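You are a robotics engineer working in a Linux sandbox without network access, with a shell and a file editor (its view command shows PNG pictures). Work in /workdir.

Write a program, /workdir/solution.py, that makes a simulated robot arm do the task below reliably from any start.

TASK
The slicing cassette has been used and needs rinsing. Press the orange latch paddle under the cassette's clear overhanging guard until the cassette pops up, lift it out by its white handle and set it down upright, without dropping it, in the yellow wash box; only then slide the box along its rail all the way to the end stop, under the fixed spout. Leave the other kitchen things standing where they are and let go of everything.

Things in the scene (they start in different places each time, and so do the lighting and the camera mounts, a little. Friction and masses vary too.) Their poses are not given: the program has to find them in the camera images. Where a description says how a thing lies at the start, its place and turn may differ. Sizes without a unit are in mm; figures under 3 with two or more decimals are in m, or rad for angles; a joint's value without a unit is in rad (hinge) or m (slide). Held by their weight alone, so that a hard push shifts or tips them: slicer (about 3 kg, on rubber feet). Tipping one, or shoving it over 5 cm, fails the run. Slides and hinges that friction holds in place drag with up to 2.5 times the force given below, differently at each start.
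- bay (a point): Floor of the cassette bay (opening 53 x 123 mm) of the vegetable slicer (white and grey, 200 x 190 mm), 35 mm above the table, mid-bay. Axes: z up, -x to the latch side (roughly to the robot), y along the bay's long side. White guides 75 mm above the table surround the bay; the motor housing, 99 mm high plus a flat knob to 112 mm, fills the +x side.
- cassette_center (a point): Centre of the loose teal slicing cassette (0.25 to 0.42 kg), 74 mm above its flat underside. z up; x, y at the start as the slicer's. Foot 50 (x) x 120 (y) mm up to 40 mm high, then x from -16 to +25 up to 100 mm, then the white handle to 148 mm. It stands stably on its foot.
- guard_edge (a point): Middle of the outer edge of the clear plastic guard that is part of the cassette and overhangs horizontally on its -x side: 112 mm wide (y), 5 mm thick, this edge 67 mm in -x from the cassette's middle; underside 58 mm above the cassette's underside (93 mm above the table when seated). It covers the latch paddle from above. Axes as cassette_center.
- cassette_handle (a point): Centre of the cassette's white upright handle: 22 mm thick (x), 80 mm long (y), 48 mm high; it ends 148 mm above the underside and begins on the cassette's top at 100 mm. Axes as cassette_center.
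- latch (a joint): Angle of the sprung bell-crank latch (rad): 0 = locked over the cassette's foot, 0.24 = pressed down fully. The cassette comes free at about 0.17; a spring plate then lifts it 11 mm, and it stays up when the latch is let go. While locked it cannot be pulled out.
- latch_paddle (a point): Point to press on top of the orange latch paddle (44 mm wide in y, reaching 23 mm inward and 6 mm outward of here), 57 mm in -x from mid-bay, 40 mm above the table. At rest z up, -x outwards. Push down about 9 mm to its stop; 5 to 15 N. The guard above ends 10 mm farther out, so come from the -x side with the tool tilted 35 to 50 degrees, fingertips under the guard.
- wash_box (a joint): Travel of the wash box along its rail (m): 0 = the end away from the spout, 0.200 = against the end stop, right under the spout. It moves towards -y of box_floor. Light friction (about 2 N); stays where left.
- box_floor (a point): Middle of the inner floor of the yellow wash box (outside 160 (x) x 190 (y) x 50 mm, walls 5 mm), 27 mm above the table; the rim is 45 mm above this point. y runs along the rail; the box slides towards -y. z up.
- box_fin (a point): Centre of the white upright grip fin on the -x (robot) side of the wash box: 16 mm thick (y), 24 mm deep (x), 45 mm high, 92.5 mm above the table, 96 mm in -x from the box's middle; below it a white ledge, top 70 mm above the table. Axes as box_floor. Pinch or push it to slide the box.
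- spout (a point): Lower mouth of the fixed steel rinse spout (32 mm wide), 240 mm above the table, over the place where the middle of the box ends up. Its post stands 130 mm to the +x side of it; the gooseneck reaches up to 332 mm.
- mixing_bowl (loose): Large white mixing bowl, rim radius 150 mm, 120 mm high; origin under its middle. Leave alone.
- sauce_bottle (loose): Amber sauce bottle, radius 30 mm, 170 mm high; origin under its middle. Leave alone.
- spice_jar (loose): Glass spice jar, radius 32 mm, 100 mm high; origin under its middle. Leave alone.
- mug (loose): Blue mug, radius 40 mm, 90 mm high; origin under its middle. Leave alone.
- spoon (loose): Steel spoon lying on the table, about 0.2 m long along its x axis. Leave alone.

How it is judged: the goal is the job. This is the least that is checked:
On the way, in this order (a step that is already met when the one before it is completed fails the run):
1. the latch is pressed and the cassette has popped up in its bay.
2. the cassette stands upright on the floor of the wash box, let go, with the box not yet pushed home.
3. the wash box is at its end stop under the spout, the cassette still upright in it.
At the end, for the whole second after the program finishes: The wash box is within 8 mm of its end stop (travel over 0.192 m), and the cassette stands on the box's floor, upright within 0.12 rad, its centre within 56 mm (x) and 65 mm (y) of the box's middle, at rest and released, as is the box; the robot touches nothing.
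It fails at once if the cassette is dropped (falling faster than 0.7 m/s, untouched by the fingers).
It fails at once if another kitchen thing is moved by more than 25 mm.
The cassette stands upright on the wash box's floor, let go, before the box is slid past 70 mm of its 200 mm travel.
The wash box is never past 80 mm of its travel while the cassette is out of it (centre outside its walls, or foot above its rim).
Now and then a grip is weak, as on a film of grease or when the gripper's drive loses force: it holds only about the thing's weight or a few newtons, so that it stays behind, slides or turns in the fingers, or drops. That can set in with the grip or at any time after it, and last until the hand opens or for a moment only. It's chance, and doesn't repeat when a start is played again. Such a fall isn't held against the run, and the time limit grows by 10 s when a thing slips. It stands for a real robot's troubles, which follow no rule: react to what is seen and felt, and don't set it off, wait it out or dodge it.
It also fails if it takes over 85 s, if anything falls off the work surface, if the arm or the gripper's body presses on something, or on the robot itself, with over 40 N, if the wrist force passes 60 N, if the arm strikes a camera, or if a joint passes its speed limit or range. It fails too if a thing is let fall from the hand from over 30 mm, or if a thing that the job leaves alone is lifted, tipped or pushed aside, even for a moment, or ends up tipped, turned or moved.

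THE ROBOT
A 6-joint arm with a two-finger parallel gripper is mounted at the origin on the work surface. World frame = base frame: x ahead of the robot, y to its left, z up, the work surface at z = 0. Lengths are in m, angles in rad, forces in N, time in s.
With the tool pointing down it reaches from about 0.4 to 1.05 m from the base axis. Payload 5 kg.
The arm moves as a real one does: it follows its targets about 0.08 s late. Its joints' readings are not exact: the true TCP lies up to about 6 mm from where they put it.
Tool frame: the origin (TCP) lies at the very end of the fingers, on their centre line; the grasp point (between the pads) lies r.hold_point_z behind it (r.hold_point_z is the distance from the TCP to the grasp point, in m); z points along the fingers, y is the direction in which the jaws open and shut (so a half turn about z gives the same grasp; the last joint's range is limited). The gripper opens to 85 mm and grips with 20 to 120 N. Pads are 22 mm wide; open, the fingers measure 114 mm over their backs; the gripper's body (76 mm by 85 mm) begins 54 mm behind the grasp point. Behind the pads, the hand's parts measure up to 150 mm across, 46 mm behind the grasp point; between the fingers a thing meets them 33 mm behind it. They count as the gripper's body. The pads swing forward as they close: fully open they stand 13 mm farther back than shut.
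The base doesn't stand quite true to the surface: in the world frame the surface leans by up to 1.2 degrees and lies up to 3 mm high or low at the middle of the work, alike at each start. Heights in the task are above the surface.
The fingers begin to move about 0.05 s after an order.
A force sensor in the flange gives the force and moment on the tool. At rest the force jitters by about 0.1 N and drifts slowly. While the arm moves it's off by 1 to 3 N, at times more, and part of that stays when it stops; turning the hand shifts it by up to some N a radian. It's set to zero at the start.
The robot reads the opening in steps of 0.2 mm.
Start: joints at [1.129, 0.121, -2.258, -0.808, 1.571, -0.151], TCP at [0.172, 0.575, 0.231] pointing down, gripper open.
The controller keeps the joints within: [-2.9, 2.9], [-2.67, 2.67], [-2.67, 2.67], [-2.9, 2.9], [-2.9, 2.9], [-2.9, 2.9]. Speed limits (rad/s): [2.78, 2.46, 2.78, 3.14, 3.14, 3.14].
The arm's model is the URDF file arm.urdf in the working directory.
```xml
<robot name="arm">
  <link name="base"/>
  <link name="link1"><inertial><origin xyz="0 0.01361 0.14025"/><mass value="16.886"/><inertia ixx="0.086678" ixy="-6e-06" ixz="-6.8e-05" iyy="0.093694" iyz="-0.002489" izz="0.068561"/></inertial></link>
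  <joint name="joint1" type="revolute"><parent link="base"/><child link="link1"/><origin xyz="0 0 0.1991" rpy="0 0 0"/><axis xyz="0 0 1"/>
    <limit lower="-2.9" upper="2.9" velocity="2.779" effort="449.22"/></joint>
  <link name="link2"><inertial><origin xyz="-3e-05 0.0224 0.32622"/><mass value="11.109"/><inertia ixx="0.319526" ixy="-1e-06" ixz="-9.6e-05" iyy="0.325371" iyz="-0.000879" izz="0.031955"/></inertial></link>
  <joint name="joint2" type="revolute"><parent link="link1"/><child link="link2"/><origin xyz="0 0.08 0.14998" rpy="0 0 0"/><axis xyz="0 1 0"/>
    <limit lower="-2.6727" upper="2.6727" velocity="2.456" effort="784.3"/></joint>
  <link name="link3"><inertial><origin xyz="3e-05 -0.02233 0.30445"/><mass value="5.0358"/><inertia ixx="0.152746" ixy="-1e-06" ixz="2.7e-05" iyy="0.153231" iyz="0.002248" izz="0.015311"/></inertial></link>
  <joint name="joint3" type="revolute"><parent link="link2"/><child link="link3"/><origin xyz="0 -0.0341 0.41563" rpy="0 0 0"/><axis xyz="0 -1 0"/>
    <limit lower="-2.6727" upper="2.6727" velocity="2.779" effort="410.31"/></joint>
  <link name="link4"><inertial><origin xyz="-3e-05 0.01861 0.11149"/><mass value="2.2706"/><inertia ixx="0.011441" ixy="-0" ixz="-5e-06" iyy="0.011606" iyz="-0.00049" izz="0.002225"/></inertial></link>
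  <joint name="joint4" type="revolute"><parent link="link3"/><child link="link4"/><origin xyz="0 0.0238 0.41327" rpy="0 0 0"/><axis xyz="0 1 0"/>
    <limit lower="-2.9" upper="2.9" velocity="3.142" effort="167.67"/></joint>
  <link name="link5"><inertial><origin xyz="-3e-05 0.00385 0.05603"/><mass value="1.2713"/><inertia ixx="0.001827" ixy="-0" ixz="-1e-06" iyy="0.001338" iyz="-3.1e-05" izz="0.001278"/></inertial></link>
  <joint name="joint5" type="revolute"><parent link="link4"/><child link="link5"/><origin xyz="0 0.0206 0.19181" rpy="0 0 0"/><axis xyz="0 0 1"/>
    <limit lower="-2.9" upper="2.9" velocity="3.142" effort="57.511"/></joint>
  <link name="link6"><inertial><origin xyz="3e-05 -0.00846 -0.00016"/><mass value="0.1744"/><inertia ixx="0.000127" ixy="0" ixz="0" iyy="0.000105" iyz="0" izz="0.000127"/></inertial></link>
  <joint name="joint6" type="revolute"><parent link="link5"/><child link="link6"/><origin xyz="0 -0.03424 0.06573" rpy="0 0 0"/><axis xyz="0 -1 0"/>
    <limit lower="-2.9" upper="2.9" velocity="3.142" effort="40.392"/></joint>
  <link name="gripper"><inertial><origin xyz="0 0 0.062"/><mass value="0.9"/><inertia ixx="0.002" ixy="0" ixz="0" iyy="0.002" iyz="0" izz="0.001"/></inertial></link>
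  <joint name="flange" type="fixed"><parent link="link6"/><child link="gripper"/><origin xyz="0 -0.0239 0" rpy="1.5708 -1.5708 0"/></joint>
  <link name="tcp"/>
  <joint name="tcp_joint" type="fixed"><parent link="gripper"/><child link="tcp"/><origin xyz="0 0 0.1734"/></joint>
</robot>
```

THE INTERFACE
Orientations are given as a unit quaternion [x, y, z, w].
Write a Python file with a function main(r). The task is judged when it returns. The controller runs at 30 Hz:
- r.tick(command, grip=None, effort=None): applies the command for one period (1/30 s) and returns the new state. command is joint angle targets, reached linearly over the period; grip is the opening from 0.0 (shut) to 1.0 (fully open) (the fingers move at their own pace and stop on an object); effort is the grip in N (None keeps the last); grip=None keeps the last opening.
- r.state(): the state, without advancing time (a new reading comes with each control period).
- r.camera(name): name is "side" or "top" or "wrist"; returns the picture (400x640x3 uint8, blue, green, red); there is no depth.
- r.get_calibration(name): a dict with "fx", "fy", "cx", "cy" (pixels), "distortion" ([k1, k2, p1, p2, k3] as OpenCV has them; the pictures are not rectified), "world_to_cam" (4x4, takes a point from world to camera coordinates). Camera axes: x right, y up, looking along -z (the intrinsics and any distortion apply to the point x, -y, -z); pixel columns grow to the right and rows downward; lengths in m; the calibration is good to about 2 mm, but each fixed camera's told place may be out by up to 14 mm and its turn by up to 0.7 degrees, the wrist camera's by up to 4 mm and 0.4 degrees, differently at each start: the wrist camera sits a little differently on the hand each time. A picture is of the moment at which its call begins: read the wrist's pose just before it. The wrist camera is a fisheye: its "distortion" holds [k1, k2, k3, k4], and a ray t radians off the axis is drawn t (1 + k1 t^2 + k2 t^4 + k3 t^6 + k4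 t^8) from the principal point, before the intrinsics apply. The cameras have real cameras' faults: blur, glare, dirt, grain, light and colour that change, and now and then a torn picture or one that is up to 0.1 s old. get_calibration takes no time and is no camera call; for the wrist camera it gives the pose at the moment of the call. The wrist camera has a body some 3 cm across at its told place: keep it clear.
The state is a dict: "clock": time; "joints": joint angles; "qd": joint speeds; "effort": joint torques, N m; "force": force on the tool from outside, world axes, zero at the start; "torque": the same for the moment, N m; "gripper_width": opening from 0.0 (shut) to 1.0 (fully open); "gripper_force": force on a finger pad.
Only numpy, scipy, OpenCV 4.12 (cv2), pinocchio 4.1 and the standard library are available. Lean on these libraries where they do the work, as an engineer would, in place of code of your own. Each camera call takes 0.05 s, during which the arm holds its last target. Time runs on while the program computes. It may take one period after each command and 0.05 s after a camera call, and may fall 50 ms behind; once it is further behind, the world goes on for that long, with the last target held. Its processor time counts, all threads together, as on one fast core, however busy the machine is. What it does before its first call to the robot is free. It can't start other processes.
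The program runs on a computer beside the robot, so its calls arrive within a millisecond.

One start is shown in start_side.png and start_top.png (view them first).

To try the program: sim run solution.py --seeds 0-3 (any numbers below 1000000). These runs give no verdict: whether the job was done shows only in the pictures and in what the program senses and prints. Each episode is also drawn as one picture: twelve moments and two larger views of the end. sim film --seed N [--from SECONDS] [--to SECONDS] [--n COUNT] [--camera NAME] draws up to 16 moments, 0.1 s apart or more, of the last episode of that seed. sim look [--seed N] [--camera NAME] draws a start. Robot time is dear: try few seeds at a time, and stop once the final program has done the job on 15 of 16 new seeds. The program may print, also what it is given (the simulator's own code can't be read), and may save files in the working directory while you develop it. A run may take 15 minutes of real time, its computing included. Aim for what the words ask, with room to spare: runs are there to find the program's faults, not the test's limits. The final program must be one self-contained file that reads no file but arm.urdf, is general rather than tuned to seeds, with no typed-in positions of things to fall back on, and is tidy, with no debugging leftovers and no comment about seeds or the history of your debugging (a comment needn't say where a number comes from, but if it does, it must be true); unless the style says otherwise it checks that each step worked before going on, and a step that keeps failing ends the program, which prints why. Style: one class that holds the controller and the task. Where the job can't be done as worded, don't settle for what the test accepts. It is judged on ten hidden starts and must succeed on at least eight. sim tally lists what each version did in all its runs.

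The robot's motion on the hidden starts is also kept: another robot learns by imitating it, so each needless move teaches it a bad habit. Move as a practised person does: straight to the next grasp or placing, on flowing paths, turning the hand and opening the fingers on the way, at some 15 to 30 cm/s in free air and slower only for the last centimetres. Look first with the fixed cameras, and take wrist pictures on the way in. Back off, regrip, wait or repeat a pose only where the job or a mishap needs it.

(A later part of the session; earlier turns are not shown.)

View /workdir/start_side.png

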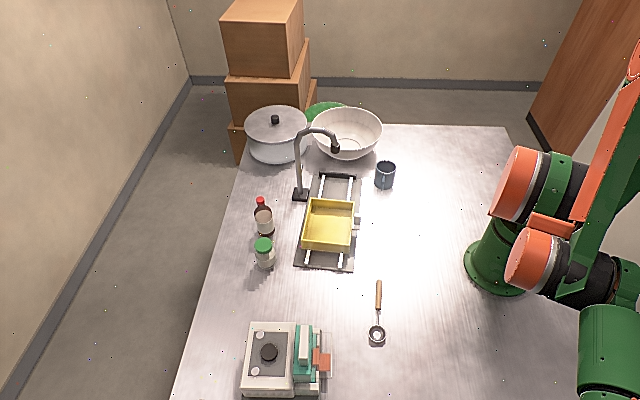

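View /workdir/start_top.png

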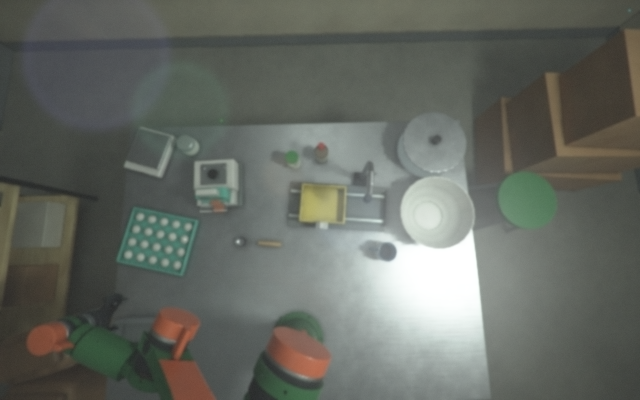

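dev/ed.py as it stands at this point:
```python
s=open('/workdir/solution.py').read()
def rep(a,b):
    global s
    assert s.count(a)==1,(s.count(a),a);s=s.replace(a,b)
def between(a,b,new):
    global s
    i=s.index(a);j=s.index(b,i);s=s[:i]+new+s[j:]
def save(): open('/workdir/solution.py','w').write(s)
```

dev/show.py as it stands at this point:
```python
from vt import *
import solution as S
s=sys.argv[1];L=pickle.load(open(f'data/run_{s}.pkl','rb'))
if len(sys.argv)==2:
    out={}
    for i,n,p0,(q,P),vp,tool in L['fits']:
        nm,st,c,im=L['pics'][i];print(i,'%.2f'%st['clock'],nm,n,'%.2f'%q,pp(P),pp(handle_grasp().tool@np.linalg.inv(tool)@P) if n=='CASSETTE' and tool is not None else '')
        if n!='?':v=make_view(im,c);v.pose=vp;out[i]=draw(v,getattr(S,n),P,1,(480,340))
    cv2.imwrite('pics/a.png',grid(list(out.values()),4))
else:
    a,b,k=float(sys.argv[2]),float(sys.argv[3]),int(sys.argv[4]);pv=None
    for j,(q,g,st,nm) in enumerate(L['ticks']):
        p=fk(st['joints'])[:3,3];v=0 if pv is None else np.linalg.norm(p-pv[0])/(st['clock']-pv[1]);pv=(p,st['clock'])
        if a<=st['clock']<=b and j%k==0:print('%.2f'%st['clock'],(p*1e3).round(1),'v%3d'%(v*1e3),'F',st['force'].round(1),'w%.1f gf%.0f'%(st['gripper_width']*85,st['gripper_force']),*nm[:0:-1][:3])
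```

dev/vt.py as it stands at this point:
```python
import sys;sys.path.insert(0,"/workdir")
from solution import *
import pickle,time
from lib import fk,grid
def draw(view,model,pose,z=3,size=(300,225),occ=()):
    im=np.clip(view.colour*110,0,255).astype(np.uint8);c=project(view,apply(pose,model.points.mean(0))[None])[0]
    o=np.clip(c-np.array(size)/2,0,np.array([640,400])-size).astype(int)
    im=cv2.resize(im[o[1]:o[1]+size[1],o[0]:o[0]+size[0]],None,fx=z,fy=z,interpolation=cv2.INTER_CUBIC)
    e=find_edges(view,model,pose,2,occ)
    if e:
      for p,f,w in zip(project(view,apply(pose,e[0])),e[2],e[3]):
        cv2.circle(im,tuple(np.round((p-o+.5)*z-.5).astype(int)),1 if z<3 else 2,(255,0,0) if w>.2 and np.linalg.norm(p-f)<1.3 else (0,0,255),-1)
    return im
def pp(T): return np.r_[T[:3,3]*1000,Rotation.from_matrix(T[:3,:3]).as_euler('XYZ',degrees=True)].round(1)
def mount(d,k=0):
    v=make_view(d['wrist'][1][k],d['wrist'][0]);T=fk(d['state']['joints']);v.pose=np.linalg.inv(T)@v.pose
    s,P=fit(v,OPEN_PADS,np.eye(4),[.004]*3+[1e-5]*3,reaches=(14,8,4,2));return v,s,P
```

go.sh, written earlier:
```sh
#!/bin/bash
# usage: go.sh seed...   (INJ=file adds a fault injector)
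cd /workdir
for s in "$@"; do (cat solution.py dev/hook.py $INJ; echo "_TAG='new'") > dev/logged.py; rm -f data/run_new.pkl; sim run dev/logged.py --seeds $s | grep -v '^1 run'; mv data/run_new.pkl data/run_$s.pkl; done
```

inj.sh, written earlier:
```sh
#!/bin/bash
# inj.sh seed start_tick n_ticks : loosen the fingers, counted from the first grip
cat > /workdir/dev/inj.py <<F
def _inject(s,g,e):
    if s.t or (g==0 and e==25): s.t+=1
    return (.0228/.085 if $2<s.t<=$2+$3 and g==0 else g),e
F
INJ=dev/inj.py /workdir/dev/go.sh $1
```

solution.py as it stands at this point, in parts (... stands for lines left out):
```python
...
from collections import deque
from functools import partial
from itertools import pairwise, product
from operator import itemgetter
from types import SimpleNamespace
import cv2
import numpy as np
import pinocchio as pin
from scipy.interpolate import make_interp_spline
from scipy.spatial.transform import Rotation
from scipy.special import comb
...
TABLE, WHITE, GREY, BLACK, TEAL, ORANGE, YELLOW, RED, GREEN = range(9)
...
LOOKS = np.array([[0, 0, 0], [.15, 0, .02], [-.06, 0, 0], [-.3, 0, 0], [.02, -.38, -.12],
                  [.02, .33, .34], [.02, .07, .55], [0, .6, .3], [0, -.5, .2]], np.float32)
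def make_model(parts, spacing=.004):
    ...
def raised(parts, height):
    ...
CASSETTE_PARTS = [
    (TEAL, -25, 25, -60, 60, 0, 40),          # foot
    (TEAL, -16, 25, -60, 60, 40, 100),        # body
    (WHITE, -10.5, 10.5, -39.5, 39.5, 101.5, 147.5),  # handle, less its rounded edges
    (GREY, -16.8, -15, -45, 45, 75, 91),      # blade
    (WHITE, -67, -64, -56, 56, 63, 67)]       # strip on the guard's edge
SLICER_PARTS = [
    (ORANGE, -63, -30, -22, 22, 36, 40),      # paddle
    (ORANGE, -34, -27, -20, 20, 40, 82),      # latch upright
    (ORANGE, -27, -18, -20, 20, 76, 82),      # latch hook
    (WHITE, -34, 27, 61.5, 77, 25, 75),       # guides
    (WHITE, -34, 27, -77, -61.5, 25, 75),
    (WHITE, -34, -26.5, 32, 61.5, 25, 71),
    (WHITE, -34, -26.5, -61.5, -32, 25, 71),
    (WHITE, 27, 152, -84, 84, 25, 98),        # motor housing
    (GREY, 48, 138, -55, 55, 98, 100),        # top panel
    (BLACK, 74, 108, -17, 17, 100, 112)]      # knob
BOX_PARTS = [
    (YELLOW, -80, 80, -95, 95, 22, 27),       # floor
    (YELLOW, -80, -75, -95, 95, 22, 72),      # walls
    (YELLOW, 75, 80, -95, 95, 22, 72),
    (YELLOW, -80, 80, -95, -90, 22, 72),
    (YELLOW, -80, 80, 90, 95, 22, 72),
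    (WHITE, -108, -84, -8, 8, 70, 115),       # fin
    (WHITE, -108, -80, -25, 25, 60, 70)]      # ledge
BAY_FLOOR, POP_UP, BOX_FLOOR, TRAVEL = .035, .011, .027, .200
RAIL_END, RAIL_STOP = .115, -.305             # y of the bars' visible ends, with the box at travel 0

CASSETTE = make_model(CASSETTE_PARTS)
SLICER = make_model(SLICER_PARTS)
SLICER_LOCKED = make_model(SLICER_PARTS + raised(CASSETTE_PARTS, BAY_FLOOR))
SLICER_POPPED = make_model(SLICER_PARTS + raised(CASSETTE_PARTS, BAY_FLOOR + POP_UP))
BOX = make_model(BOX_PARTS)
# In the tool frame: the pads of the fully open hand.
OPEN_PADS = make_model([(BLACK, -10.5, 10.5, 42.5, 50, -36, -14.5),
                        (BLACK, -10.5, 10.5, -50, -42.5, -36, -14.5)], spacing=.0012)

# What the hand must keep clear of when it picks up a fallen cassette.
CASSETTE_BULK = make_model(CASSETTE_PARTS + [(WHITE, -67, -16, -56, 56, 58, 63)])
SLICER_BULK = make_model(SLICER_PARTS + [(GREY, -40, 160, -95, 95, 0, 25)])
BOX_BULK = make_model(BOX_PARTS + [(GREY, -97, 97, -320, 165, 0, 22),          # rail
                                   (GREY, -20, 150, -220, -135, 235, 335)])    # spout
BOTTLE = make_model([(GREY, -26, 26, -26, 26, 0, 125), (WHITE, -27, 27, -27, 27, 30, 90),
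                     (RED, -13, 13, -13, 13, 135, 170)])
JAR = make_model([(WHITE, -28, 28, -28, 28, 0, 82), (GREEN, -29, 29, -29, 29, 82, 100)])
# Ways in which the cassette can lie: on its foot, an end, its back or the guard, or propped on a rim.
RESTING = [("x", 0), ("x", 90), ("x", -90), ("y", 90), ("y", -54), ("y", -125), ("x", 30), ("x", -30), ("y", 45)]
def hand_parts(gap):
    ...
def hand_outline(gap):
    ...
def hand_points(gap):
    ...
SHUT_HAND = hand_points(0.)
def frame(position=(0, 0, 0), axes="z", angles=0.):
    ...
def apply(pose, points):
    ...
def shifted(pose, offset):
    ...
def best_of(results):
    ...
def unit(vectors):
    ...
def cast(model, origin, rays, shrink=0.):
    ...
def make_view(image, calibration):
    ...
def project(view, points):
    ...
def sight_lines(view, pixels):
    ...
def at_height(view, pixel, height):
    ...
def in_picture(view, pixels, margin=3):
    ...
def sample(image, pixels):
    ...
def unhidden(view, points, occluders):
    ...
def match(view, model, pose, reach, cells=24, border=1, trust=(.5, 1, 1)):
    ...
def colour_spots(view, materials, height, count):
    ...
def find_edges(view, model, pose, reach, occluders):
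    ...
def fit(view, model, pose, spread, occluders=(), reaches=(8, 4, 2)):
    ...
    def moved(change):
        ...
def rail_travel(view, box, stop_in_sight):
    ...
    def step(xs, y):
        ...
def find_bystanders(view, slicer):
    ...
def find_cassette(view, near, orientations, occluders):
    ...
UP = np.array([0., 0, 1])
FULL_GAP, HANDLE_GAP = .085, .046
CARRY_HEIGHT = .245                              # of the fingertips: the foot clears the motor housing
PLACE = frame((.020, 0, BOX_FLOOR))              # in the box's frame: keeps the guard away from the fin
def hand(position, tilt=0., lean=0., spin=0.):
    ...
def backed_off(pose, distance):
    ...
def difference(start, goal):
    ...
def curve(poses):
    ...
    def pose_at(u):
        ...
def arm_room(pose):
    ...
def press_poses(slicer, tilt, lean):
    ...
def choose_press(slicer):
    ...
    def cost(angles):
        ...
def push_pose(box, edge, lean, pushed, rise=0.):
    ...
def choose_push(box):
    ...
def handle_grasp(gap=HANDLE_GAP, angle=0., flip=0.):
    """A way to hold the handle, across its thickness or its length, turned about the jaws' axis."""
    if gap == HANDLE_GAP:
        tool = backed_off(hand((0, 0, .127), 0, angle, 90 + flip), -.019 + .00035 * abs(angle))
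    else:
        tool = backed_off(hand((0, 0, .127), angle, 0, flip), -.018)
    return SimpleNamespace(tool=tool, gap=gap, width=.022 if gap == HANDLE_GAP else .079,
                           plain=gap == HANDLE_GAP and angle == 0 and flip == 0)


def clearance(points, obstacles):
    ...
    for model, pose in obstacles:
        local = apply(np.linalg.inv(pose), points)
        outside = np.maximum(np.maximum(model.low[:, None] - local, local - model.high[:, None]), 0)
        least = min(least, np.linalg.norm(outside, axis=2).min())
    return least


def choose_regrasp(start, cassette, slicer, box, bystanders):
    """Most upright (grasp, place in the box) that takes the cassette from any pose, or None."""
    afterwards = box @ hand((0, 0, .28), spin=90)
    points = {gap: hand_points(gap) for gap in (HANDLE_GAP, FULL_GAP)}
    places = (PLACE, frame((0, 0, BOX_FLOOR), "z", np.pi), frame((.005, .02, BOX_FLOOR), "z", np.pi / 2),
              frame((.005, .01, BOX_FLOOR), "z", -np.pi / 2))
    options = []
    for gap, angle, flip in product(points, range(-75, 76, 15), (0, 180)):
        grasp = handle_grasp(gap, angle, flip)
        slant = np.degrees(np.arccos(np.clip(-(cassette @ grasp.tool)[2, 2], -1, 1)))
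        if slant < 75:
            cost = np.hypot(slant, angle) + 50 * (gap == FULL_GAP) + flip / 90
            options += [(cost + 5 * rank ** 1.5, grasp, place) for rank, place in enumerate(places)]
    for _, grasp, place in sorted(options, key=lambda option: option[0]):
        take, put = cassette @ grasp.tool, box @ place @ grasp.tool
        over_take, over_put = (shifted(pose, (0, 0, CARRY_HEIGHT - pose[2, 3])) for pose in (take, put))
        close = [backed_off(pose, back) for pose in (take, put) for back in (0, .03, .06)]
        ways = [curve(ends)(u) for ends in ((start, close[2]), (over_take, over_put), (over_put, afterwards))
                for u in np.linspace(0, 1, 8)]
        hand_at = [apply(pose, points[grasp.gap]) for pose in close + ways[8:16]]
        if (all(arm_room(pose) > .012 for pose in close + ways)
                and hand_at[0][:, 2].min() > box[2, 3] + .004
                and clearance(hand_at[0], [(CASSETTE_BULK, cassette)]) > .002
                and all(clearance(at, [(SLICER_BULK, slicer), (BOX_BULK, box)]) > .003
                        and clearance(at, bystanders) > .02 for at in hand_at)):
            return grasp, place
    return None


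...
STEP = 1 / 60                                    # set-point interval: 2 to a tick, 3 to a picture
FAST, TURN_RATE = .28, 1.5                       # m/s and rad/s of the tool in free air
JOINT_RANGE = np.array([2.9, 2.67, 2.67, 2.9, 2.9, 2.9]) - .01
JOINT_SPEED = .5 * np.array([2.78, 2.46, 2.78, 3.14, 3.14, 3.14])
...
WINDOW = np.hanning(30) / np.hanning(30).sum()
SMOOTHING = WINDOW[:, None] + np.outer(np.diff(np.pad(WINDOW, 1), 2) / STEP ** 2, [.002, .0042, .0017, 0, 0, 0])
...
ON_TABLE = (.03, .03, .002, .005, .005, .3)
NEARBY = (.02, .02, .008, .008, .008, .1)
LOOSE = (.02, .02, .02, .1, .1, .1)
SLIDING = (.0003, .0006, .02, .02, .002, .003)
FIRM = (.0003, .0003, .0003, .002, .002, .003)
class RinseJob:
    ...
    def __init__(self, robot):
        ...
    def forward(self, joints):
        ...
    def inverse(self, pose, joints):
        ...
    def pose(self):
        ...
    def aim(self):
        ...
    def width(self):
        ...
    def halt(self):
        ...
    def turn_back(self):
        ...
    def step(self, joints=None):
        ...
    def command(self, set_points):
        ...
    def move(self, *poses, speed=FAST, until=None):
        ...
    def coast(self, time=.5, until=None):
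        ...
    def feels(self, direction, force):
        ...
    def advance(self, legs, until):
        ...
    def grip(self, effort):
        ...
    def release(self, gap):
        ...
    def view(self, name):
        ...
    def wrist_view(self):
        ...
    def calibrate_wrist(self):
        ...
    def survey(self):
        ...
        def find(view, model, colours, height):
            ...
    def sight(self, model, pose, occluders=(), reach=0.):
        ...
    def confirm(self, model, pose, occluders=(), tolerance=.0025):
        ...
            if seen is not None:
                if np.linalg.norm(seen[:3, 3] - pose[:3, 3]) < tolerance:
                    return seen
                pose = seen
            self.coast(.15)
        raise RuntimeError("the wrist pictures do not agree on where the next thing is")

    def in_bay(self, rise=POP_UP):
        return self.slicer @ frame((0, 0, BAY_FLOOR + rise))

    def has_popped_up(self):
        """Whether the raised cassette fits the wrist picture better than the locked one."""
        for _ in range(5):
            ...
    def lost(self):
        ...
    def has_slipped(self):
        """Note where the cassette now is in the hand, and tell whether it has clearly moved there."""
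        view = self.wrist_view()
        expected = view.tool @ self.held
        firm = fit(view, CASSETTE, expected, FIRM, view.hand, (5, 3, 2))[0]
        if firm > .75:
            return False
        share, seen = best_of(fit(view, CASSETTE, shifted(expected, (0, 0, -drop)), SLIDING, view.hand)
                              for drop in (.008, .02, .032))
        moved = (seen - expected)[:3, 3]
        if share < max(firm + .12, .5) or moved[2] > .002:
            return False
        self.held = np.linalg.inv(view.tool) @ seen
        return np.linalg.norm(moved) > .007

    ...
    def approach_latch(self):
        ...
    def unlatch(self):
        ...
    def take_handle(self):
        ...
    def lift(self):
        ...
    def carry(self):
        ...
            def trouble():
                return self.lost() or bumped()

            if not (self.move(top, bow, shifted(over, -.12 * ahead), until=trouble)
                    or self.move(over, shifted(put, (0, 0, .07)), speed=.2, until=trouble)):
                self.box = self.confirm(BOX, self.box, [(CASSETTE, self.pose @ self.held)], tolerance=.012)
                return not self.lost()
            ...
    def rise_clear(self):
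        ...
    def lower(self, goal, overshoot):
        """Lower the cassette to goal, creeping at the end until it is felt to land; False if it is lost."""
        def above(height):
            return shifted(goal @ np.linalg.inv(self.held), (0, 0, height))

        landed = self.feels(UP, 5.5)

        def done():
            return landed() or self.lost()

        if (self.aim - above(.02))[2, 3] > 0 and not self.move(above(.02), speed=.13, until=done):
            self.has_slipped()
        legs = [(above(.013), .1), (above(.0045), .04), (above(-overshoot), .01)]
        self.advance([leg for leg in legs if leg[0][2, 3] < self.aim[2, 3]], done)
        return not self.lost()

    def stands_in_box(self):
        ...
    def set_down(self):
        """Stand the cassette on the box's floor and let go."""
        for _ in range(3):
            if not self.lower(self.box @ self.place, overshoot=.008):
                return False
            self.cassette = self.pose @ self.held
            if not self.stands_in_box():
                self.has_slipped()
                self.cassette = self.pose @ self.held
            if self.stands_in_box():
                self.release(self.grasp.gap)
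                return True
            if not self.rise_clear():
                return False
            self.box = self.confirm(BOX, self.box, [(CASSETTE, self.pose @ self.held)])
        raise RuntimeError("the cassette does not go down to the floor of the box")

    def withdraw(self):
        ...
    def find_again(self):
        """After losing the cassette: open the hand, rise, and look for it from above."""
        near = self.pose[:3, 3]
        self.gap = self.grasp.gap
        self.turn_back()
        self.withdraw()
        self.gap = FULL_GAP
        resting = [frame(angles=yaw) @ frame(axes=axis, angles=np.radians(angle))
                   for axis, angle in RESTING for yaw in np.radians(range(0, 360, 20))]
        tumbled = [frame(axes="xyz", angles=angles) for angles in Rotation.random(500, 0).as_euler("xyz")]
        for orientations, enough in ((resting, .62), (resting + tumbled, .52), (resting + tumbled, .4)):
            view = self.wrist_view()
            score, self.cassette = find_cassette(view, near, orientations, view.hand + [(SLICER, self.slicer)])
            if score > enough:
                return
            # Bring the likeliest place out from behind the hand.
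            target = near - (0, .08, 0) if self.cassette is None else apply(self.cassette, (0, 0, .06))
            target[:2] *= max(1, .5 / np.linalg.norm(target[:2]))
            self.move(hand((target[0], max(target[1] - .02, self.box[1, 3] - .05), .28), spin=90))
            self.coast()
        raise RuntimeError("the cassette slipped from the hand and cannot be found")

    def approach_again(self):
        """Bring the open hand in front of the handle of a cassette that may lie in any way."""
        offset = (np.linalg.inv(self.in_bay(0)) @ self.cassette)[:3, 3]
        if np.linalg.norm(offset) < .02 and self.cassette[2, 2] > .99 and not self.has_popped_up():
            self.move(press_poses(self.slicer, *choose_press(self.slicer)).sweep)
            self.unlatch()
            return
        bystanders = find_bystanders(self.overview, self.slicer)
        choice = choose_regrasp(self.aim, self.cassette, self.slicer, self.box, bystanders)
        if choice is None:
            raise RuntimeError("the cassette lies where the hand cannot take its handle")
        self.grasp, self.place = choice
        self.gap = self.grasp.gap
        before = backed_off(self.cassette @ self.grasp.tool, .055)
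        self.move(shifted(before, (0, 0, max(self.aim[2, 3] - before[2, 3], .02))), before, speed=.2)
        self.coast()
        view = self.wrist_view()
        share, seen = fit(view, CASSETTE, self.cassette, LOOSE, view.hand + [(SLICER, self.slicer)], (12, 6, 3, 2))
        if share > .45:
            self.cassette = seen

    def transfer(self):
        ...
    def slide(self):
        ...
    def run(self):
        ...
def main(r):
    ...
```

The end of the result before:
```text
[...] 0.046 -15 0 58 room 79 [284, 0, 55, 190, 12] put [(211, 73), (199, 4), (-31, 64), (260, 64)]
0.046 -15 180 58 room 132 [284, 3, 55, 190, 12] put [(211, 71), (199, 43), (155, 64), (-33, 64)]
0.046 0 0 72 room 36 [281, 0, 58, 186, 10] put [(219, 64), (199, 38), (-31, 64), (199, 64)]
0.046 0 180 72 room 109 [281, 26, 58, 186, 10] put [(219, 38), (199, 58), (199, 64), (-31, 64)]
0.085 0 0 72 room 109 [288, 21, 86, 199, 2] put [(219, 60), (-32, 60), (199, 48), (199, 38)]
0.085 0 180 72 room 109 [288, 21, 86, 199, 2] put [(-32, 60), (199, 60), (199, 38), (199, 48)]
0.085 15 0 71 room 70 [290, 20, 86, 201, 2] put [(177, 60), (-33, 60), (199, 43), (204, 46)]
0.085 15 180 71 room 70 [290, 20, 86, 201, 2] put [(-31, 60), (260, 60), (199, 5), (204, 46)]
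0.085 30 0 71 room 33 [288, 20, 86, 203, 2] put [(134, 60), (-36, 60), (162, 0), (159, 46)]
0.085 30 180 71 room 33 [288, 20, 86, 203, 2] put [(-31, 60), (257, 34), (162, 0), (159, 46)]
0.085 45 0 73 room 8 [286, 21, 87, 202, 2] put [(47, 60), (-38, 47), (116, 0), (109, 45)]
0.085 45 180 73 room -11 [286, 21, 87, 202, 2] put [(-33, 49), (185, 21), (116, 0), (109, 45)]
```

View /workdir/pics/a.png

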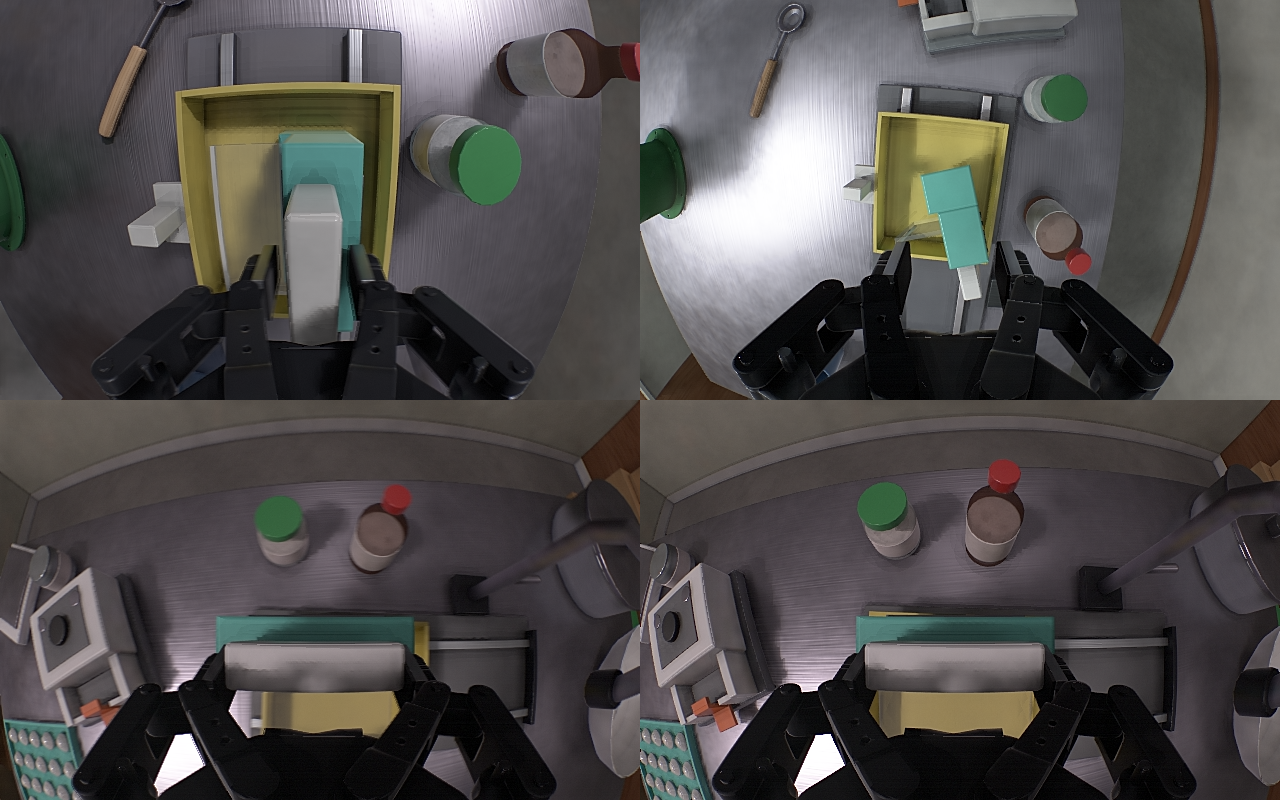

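```bash
cd /workdir/dev; python3 - <<'E'
from ed import *
rep("= .115, -.305 ","= .110, -.310 ")
between("BOX_BULK =","BOTTLE =","""RAIL = make_model([(GREY, -97, 97, -120, 320, 0, 22),         # origin on the table below the spout
                   (GREY, -20, 20, -20, 20, 236, 320),        # spout
                   (GREY, 0, 140, -15, 15, 280, 336),         # gooseneck
                   (GREY, 113, 147, -17, 17, 0, 300)])        # post
""")
rep("def choose_regrasp(start, cassette, slicer, box, bystanders):","def choose_regrasp(start, cassette, box, fixtures, bystanders):")
rep("clearance(at, [(SLICER_BULK, slicer), (BOX_BULK, box)]) > .003\n                        and clearance","clearance(at, fixtures) > .003 and clearance")
rep("        choice = choose_regrasp(self.aim, self.cassette, self.slicer, self.box, bystanders)","""        rail = self.box @ frame((0, self.travel - TRAVEL, 0))
        fixtures = [(SLICER_BULK, self.slicer), (BOX, self.box), (RAIL, rail)]
        choice = choose_regrasp(self.aim, self.cassette, self.box, fixtures, bystanders)""")
rep("close + ways[8:16]]","close + ways[1:16]]")
rep("hand((0, 0, .127), angle, 0, flip), -.018)","hand((0, 0, .130), angle, 0, flip), -.027)")
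rep("max(firm + .12, .5)","max(firm + .12, .42)")
rep("""                self.box = self.confirm(BOX, self.box, [(CASSETTE, self.pose @ self.held)], tolerance=.012)
""","""                self.check_box()
""")
rep("""            self.box = self.confirm(BOX, self.box, [(CASSETTE, self.pose @ self.held)])
""","""            self.check_box()
""")
rep("    def in_bay(",'''    def check_box(self):
        """Refine the box's pose from above; in any but the plain grasp the cassette would hide it."""
        if self.grasp.plain:
            self.box = self.confirm(BOX, self.box, [(CASSETTE, self.pose @ self.held)], tolerance=.012)

    def in_bay(''')
rep("""        legs = [(above(.013), .1), (above(.0045), .04), (above(-overshoot), .01)]
""","""        creep = .0045 if self.grasp.plain else .015
        legs = [(above(creep + .008), .1), (above(creep), .04), (above(-overshoot), .01)]
""")
rep("""        if (self.aim - above(.02))[2, 3] > 0 and not self.move(above(.02), speed=.13, until=done):""","""        if (self.aim - above(.025))[2, 3] > 0 and not self.move(above(.025), speed=.14, until=done):""")
rep("""            if score > enough:
                return
""","""            if score > enough:
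                self.notice_box_shift(view)
                return
""")
rep("    def approach_again(",'''    def notice_box_shift(self, view):
        """The falling cassette may have knocked the box along its rail."""
        hidden = view.hand + [(CASSETTE, self.cassette)]
        share, seen = best_of(fit(view, BOX, self.box @ frame((0, y, 0)), NEARBY, hidden) for y in (0, -.015, -.03))
        if share > .65:
            self.travel = max(self.travel - (seen - self.box)[:3, 3] @ seen[:3, 1], 0)
            self.box = seen

    def approach_again(''')
save()
E
cd ..; dev/inj.sh 5 30 8; dev/inj.sh 4 50 4; python3 dev/sum.py 5 4 | grep -v ' L[0-9]'; dev/go.sh 101 102 134 124 149 140; python3 dev/sum.py 101 102 134 124 149 140
```

```text
seed 5: ran (25.86 s, 0.33 s of it while the program computed)
  peaks (forces smoothed over 0.04 s; joint_speed as a share of its limit): {'wrist_N': 17.32, 'joint_speed': 0.59}
  printed:
    The cassette is not in the hand; looking for it.
    Done: the cassette stands in the wash box, under the spout.
seed 5 drawn, picture: /workdir/pics/film_34_5.png
seed 4: ran (32.42 s, 0.72 s of it while the program computed)
  peaks (forces smoothed over 0.04 s; joint_speed as a share of its limit): {'wrist_N': 17.78, 'joint_speed': 0.58}
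  printed:
    The cassette is not in the hand; looking for it.
    The cassette is not in the hand; looking for it.
    Done: the cassette stands in the wash box, under the spout.
seed 4 drawn, picture: /workdir/pics/film_35_4.png
== seed 5 pics 14
  slicer [634.1 318.1  -5.5  -0.4   0.3  22.4] (35, 40) box [637.4 -52.7  -5.2] ((-0.097, 0.008, 0.115), 0) travel [10, 7, 22, 37, 7] moved 180.7
  F/room/clear calibrate_wrist 0/160/- unlatch 21/23/8 lift 9/111/- carry 9/131/- find_again 4/234/- approach_again 7/110/- set_down 8/130/- withdraw 2/117/- slide 17/79/40
== seed 4 pics 22
  slicer [660.6 249.   -5.3  -0.1  -0.3  10.3] (35, -40) box [656.5 -10.9  -6.2] ((-0.097, 0.008, 0.115), 0) travel [25, -4, -5, 19, 19, 19, 19, 39, 0, 16, 33, 19, -5] moved 213.4
  F/room/clear calibrate_wrist 0/160/- unlatch 15/19/7 lift 7/158/- carry 7/32/- find_again 3/170/- approach_again 3/158/- set_down 14/20/- withdraw 5/20/- slide 18/98/43
seed 101: ran (1.83 s)
  peaks (forces smoothed over 0.04 s; joint_speed as a share of its limit): {'wrist_N': 0.11, 'joint_speed': 0.0}
  printed:
    Stopped: the next move would leave the arm's reach.
seed 101 drawn, picture: /workdir/pics/film_36_101.png
seed 102: ran (16.05 s)
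  peaks (forces smoothed over 0.04 s; joint_speed as a share of its limit): {'wrist_N': 19.4, 'joint_speed': 0.59}
  printed:
    Done: the cassette stands in the wash box, under the spout.
seed 102 drawn, picture: /workdir/pics/film_37_102.png
seed 134: ran (1.83 s)
  peaks (forces smoothed over 0.04 s; joint_speed as a share of its limit): {'wrist_N': 0.11, 'joint_speed': 0.0}
  printed:
    Stopped: the next move would leave the arm's reach.
seed 134 drawn, picture: /workdir/pics/film_38_134.png
seed 124: ran (15.75 s)
  peaks (forces smoothed over 0.04 s; joint_speed as a share of its limit): {'wrist_N': 40.16, 'joint_speed': 0.58}
  printed:
    Done: the cassette stands in the wash box, under the spout.
seed 124 drawn, picture: /workdir/pics/film_39_124.png
seed 149: ran (16.15 s)
  peaks (forces smoothed over 0.04 s; joint_speed as a share of its limit): {'wrist_N': 25.53, 'joint_speed': 0.59}
  printed:
    Done: the cassette stands in the wash box, under the spout.
seed 149 drawn, picture: /workdir/pics/film_40_149.png
seed 140: ran (15.97 s)
  peaks (forces smoothed over 0.04 s; joint_speed as a share of its limit): {'wrist_N': 25.33, 'joint_speed': 0.59}
  printed:
    Done: the cassette stands in the wash box, under the spout.
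seed 140 drawn, picture: /workdir/pics/film_41_140.png
== seed 101 pics 2
  L81 B85 F55
== seed 102 pics 13
  L42 B82 F46 L56 L69 L69 S66 L32 P54 P61 C37 C44 C43 C47 B74 B89 C74 C70 C71 C66 B78 B94
  slicer [517.4 235.9  -5.8  -0.4  -0.2  17.2] (35, -45) box [558.9 -73.5  -2.4] ((-0.097, 0.008, 0.115), 30) travel [24, 27, 25, 25] moved 174.0
  F/room/clear calibrate_wrist 0/160/- unlatch 19/28/8 lift 7/110/- carry 5/116/- set_down 25/125/- slide 18/27/7
== seed 134 pics 2
  L83 B79 F51
== seed 124 pics 13
  L76 B72 F53 L82 L88 L88 S65 L38 P57 P65 C52 C53 C53 C33 B61 C71 C76 C76 C41 C53 C66 C65 C65 B70 B95
  slicer [566.1 328.5  -5.8  -0.1  -0.2  21.2] (35, -35) box [ 529.1 -114.    -5.1] ((-0.097, 0.008, 0.115), 35) travel [50, 52, 50] moved 149.9
  F/room/clear calibrate_wrist 0/160/- unlatch 20/6/7 lift 7/193/- carry 8/122/- set_down 55/101/- slide 18/24/7
== seed 149 pics 13
  L77 B74 F50 L50 L70 L75 S74 L34 P50 P75 C72 C69 C68 C65 B88 C81 B70 B83 B82
  slicer [577.5 305.5  -7.    0.1  -0.1  12.7] (35, -25) box [ 578.9 -124.1    0. ] ((-0.097, 0.008, 0.115), 0) travel [24, 27, 26, 19] moved 180.6
  F/room/clear calibrate_wrist 0/160/- unlatch 25/17/6 lift 7/195/- carry 6/156/- set_down 28/153/- slide 27/28/8
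== seed 140 pics 12
  L87 B98 F57 L82 L79 L74 S50 L49 P65 P70 C84 B89 C82 B82 B84
  slicer [560.1 169.4 -12.8  -0.2  -0.4   5.7] (35, -30) box [630.5 -82.2   2.4] ((-0.097, 0.008, 0.115), 0) travel [3, 3, 1] moved 199.8
  F/room/clear calibrate_wrist 0/160/- unlatch 23/11/4 lift 6/125/- carry 5/130/- set_down 25/197/- slide 25/74/8
```

```bash
cd /workdir; for s in 101 134; do python3 dev/show.py $s; done; python3 dev/show.py 124; python3 dev/show.py 124 9.6 10.7 2; python3 dev/show.py 140;  python3 dev/show.py 102; python3 - <<'E'
import sys;sys.path.insert(0,'dev')
from vt import *
for s in (102,124,149,140,11,9):
    L=pickle.load(open(f'data/run_{s}.pkl','rb'));F=L['fits'];T=L['ticks']
    g=[t for t in T if any(n.startswith('lift') for n in t[3]) and t[2]['gripper_force']>5][2];r=[t for t in T if any(n.startswith('set_down') for n in t[3]) and any(n.startswith('release') for n in t[3])][0]
    zg,zr=(fk(t[2]['joints'])[2,3]*1e3 for t in(g,r));zs=[f[3][1][2,3]*1e3 for f in F if f[1]=='SLICER_POPPED'][-1];zb=[round(apply(f[3][1],(0,0,.027))[2]*1e3-27,1) for f in F if f[1]=='BOX'][1:]
    print(s,'slicer z %.1f grasp-nominal %.1f'%(zs,zg-zs-154),'landing implies box z %.1f'%(zr-135),'seen',*zb, 'mount',(np.linalg.inv(F[2][5])@F[2][3][1])[:3,3]*1e3)
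E
```

View /workdir/pics/a.png

```text
0 0.00 side SLICER_LOCKED 0.82 [550.4 159.5  -0.2  -0.   -0.   16.8] 
0 0.00 side BOX 0.85 [ 527.5 -188.4   -0.2    0.    -0.     2.5] 
1 0.08 wrist OPEN_PADS 0.55 [171.9 572.8 233.4 180.   -0.  -73.3] 
0 0.00 side SLICER_LOCKED 0.84 [537.5 190.   -0.1   0.   -0.1  21.3] 
0 0.00 side BOX 0.79 [583.3 -74.6  -0.3   0.   -0.   -1.4] 
1 0.08 wrist OPEN_PADS 0.51 [169.8 577.5 231.8 180.   -0.  -73.3] 
0 0.00 side SLICER_LOCKED 0.77 [546.8 342.5  -0.5  -0.   -0.   21. ] 
0 0.00 side BOX 0.72 [511.7 -92.4  -0.4   0.    0.   -4.9] 
1 0.08 wrist OPEN_PADS 0.53 [171.6 572.  230.8 180.   -0.  -73.3] 
2 1.40 wrist SLICER_LOCKED 0.83 [568.3 326.8  -6.   -0.   -0.3  21.2] 
3 2.02 wrist SLICER_LOCKED 0.89 [566.9 327.7  -6.4  -0.2  -0.3  21.2] 
4 2.30 wrist SLICER_LOCKED 0.88 [566.1 327.5  -6.6  -0.2  -0.2  21.3] 
5 4.72 wrist SLICER 0.66 [566.1 328.5  -5.8  -0.1  -0.2  21.2] 
5 4.72 wrist SLICER_LOCKED 0.38 [566.6 328.5  -6.5  -0.3  -0.1  21.6] 
5 4.72 wrist SLICER_POPPED 0.57 [566.6 328.5  -7.   -0.3   0.2  21.3] 
6 5.80 wrist SLICER_POPPED 0.66 [566.1 328.9  -6.   -0.3   0.3  20.9] 
7 7.15 wrist CASSETTE 0.52 [566.6 329.1  56.5  -0.3   0.3  20.8] [ 0.1 -0.1  0.   0.  -0.  -0. ]
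7 7.15 wrist CASSETTE 0.53 [566.6 329.2  55.4  -0.    0.4  20.8] [ 0.1  0.  -1.1  0.3 -0.  -0. ]
7 7.15 wrist CASSETTE 0.54 [566.6 329.3  54.1   0.1   0.5  20.8] [ 0.2  0.1 -2.4  0.4 -0.  -0. ]
7 7.15 wrist CASSETTE 0.34 [566.6 329.2  42.7  -0.2   0.4  20.8] [  0.3   0.  -13.8   0.1   0.   -0. ]
8 8.97 wrist BOX 0.61 [ 526.8 -116.6   -8.     0.     0.    -4.8] 
9 9.32 wrist CASSETTE 0.72 [ 554.3 -111.1   88.8   -0.2   -0.5   -4.9] [ 0.1 -0.  -0.  -0.  -0.   0. ]
9 9.32 wrist CASSETTE 0.76 [ 554.2 -111.3   86.5   -0.1   -0.5   -4.9] [-0.1 -0.3 -2.4  0.  -0.   0. ]
9 9.32 wrist CASSETTE 0.76 [ 554.2 -111.3   86.3   -0.1   -0.5   -4.9] [-0.1 -0.3 -2.5  0.  -0.  -0. ]
9 9.32 wrist CASSETTE 0.41 [ 554.2 -111.8   66.6   -0.6   -0.4   -4.9] [ -0.2  -0.7 -22.3  -0.5   0.   -0. ]
10 9.93 wrist CASSETTE 0.53 [ 549.2 -118.5   26.9   -0.1   -0.3   -4.8] [-0.1 -0.1 -0.  -0.  -0.   0. ]
10 9.93 wrist CASSETTE 0.66 [ 549.1 -119.    25.4   -0.2   -0.3   -4.8] [-0.1 -0.5 -1.6 -0.2 -0.   0. ]
10 9.93 wrist CASSETTE 0.65 [ 549.1 -118.9   25.2   -0.2   -0.3   -4.8] [-0.1 -0.4 -1.7 -0.1  0.   0. ]
10 9.93 wrist CASSETTE 0.65 [ 549.1 -118.8   25.    -0.2   -0.3   -4.8] [-0.2 -0.4 -1.9 -0.1  0.  -0. ]
11 10.15 wrist BOX 0.71 [ 529.1 -114.    -3.8    0.    -0.    -5.1] 
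12 14.40 wrist BOX 0.96 [ 515.8 -263.3   -3.6    0.    -0.1   -5. ] 
9.60 [ 549.6 -116.8  156.7] v114 F [-0.4 -0.4 -3.1] w21.6 gf30 transfer:1004 set_down:924 lower:911
9.67 [ 549.1 -117.5  149.8] v100 F [-0.2  0.3 -3.3] w21.6 gf30 transfer:1004 set_down:924 lower:911
9.73 [ 548.6 -117.8  143.9] v 83 F [ 0.5 -0.2 -4.3] w21.6 gf30 transfer:1004 set_down:924 lower:911
9.80 [ 548.3 -117.9  139.3] v 64 F [-0.   0.6 -3.6] w21.6 gf30 transfer:1004 set_down:924 lower:911
9.87 [ 548.  -117.9  135.9] v 45 F [ 0.1  0.7 -4.5] w21.6 gf30 transfer:1004 set_down:924 lower:911
9.93 [ 548.7 -118.3  134.9] v 20 F [-16.7   3.8  52.6] w21.6 gf37 transfer:1004 set_down:928 has_slipped:779
10.05 [ 548.5 -118.2  135.1] v 11 F [-1.7  0.8 -1.3] w22.9 gf0 transfer:1004 set_down:931 release:680
10.12 [ 548.5 -118.2  136. ] v 16 F [-0.1  0.5  0.3] w32.3 gf0 transfer:1004 set_down:931 release:680
10.23 [ 548.7 -118.3  136.7] v  3 F [-0.1  0.8  0.3] w45.8 gf0 slide:1029 move:642
10.30 [ 548.8 -118.3  137.3] v 15 F [-0.5  0.8 -0.3] w46.0 gf0 slide:1029 move:642
10.37 [ 548.6 -118.3  139.9] v 45 F [-0.6  1.6 -0.7] w46.0 gf0 slide:1031 move:642
10.43 [ 548.3 -118.1  144.8] v 83 F [-0.3  1.  -1.1] w46.0 gf0 slide:1031 move:642
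10.50 [ 547.8 -118.   152.5] v127 F [-1.1  0.7 -1. ] w46.0 gf0 slide:1031 move:642
10.57 [ 546.5 -117.6  162.7] v163 F [-0.6  1.2 -0. ] w46.0 gf0 slide:1031 move:642
10.63 [ 543.5 -116.1  174.5] v190 F [-0.2  1.9 -0.7] w46.0 gf0 slide:1031 move:642
10.70 [ 538.5 -112.9  186.6] v205 F [-0.2  0.6  1.2] w46.0 gf0 slide:1031 move:642
0 0.00 side SLICER_LOCKED 0.87 [557.  186.8  -0.7  -0.   -0.    6.4] 
0 0.00 side BOX 0.98 [628.3 -66.2  -0.6   0.    0.    2.7] 
1 0.08 wrist OPEN_PADS 0.57 [171.1 575.4 234.6 180.   -0.  -73.3] 
2 1.80 wrist SLICER_LOCKED 0.83 [559.6 170.2  -6.5  -0.1  -0.2   5.7] 
3 2.35 wrist SLICER_LOCKED 0.80 [559.1 171.7  -6.7  -0.1  -0.3   6.1] 
4 2.63 wrist SLICER_LOCKED 0.74 [558.7 171.6  -6.8  -0.1  -0.4   6.1] 
5 4.98 wrist SLICER 0.50 [560.1 169.4 -12.8  -0.2  -0.4   5.7] 
5 4.98 wrist SLICER_LOCKED 0.49 [559.6 171.6 -11.3  -0.3   0.2   6.1] 
5 4.98 wrist SLICER_POPPED 0.66 [559.3 172.1  -8.8  -0.1   0.5   6.1] 
6 6.07 wrist SLICER_POPPED 0.70 [559.9 172.8  -7.2  -0.1  -0.2   5.6] 
7 7.42 wrist CASSETTE 0.84 [559.5 172.9  55.1  -0.1  -0.2   5.6] [ 0.2 -0.1 -0.   0.   0.  -0. ]
8 8.63 wrist BOX 0.89 [630.1 -83.9  -5.7  -0.1  -0.    2.2] 
9 8.95 wrist CASSETTE 0.83 [653.5 -80.9  91.4  -0.2  -0.4   2.5] [ 0.1 -0.1 -0.  -0.   0.  -0. ]
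10 10.20 wrist BOX 0.83 [630.5 -82.2  -5.4  -0.   -0.1   2.4] 
11 14.62 wrist BOX 0.84 [ 641.5 -281.7   -8.2   -0.1   -0.     2.3] 
0 0.00 side SLICER_LOCKED 0.43 [519.7 203.9   0.2   0.   -0.   14.8] 
0 0.00 side BOX 0.82 [559.2 -85.3  -0.4   0.   -0.   -1.3] 
1 0.08 wrist OPEN_PADS 0.47 [171.8 576.2 229.1 180.   -0.  -73.3] 
2 1.60 wrist SLICER_LOCKED 0.57 [518.1 233.3  -5.5  -0.1  -0.1  16.7] 
3 2.18 wrist SLICER_LOCKED 0.69 [517.3 235.   -6.4  -0.3  -0.1  16.8] 
4 2.47 wrist SLICER_LOCKED 0.70 [516.9 234.7  -6.7  -0.3  -0.2  16.9] 
5 4.92 wrist SLICER 0.66 [517.4 235.9  -5.8  -0.4  -0.2  17.2] 
5 4.92 wrist SLICER_LOCKED 0.32 [517.2 236.3  -4.8  -0.4  -0.3  17.4] 
5 4.92 wrist SLICER_POPPED 0.54 [517.8 235.8  -6.9  -0.4  -0.1  17.8] 
6 6.07 wrist SLICER_POPPED 0.61 [518.6 235.5  -6.7  -0.6  -0.1  16.6] 
7 7.42 wrist CASSETTE 0.38 [517.5 235.8  55.3  -0.6  -0.1  16.6] [ 0.1 -0.1  0.  -0.  -0.  -0. ]
7 7.42 wrist CASSETTE 0.44 [517.7 235.4  55.3  -0.9  -0.1  16.6] [ 0.1 -0.5 -0.  -0.2 -0.  -0. ]
7 7.42 wrist CASSETTE 0.43 [517.6 235.6  55.1  -0.8  -0.1  16.6] [ 0.1 -0.3 -0.2 -0.2 -0.  -0. ]
7 7.42 wrist CASSETTE 0.48 [517.6 235.6  54.   -0.8  -0.1  16.6] [ 0.2 -0.2 -1.2 -0.2 -0.  -0. ]
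8 8.73 wrist BOX 0.75 [558.7 -74.8  -5.6  -0.    0.   -2.6] 
9 8.88 wrist BOX 0.90 [558.9 -73.5  -5.4  -0.2   0.   -2.4] 
10 9.20 wrist CASSETTE 0.74 [576.4 -57.4  80.8   0.    0.2  -1.5] [ 0.1 -0.1 -0.   0.   0.  -0. ]
10 9.20 wrist CASSETTE 0.70 [576.5 -57.4  80.    0.1   0.2  -1.5] [ 0.1 -0.  -0.8  0.1  0.  -0. ]
10 9.20 wrist CASSETTE 0.71 [576.5 -57.4  79.8   0.1   0.2  -1.5] [ 0.2 -0.1 -1.   0.1  0.  -0. ]
10 9.20 wrist CASSETTE 0.67 [576.5 -57.4  79.5   0.1   0.2  -1.5] [ 0.2 -0.1 -1.3  0.1  0.  -0. ]
11 10.38 wrist BOX 0.78 [558.9 -72.5  -5.7  -0.2  -0.   -2.3] 
12 14.70 wrist BOX 0.94 [ 552.8 -247.4   -4.6   -0.2   -0.1   -2.3] 
102 slicer z -6.7 grasp-nominal 0.8 landing implies box z -4.2 seen -5.6 -5.4 -5.7 -4.6 mount [ 1.2986 -0.6383  2.0512]
124 slicer z -6.0 grasp-nominal 0.8 landing implies box z 0.0 seen -8.0 -3.8 -3.6 mount [-2.7488  0.3378  0.3735]
149 slicer z -7.5 grasp-nominal 0.8 landing implies box z -4.0 seen -4.8 -4.2 -6.2 -6.1 mount [-0.457  -1.4343 -4.4127]
140 slicer z -7.2 grasp-nominal 0.8 landing implies box z -5.1 seen -5.7 -5.4 -8.2 mount [ 0.3142 -1.1111 -3.4505]
11 slicer z -5.6 grasp-nominal 1.0 landing implies box z -1.8 seen -3.2 -5.2 -3.3 mount [-3.1444  0.9728 -1.361 ]
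9 slicer z -6.6 grasp-nominal 12.3 landing implies box z -6.7 seen -9.8 -7.9 -5.5 -4.3 mount [-0.1097  1.6966 -1.9742]
```

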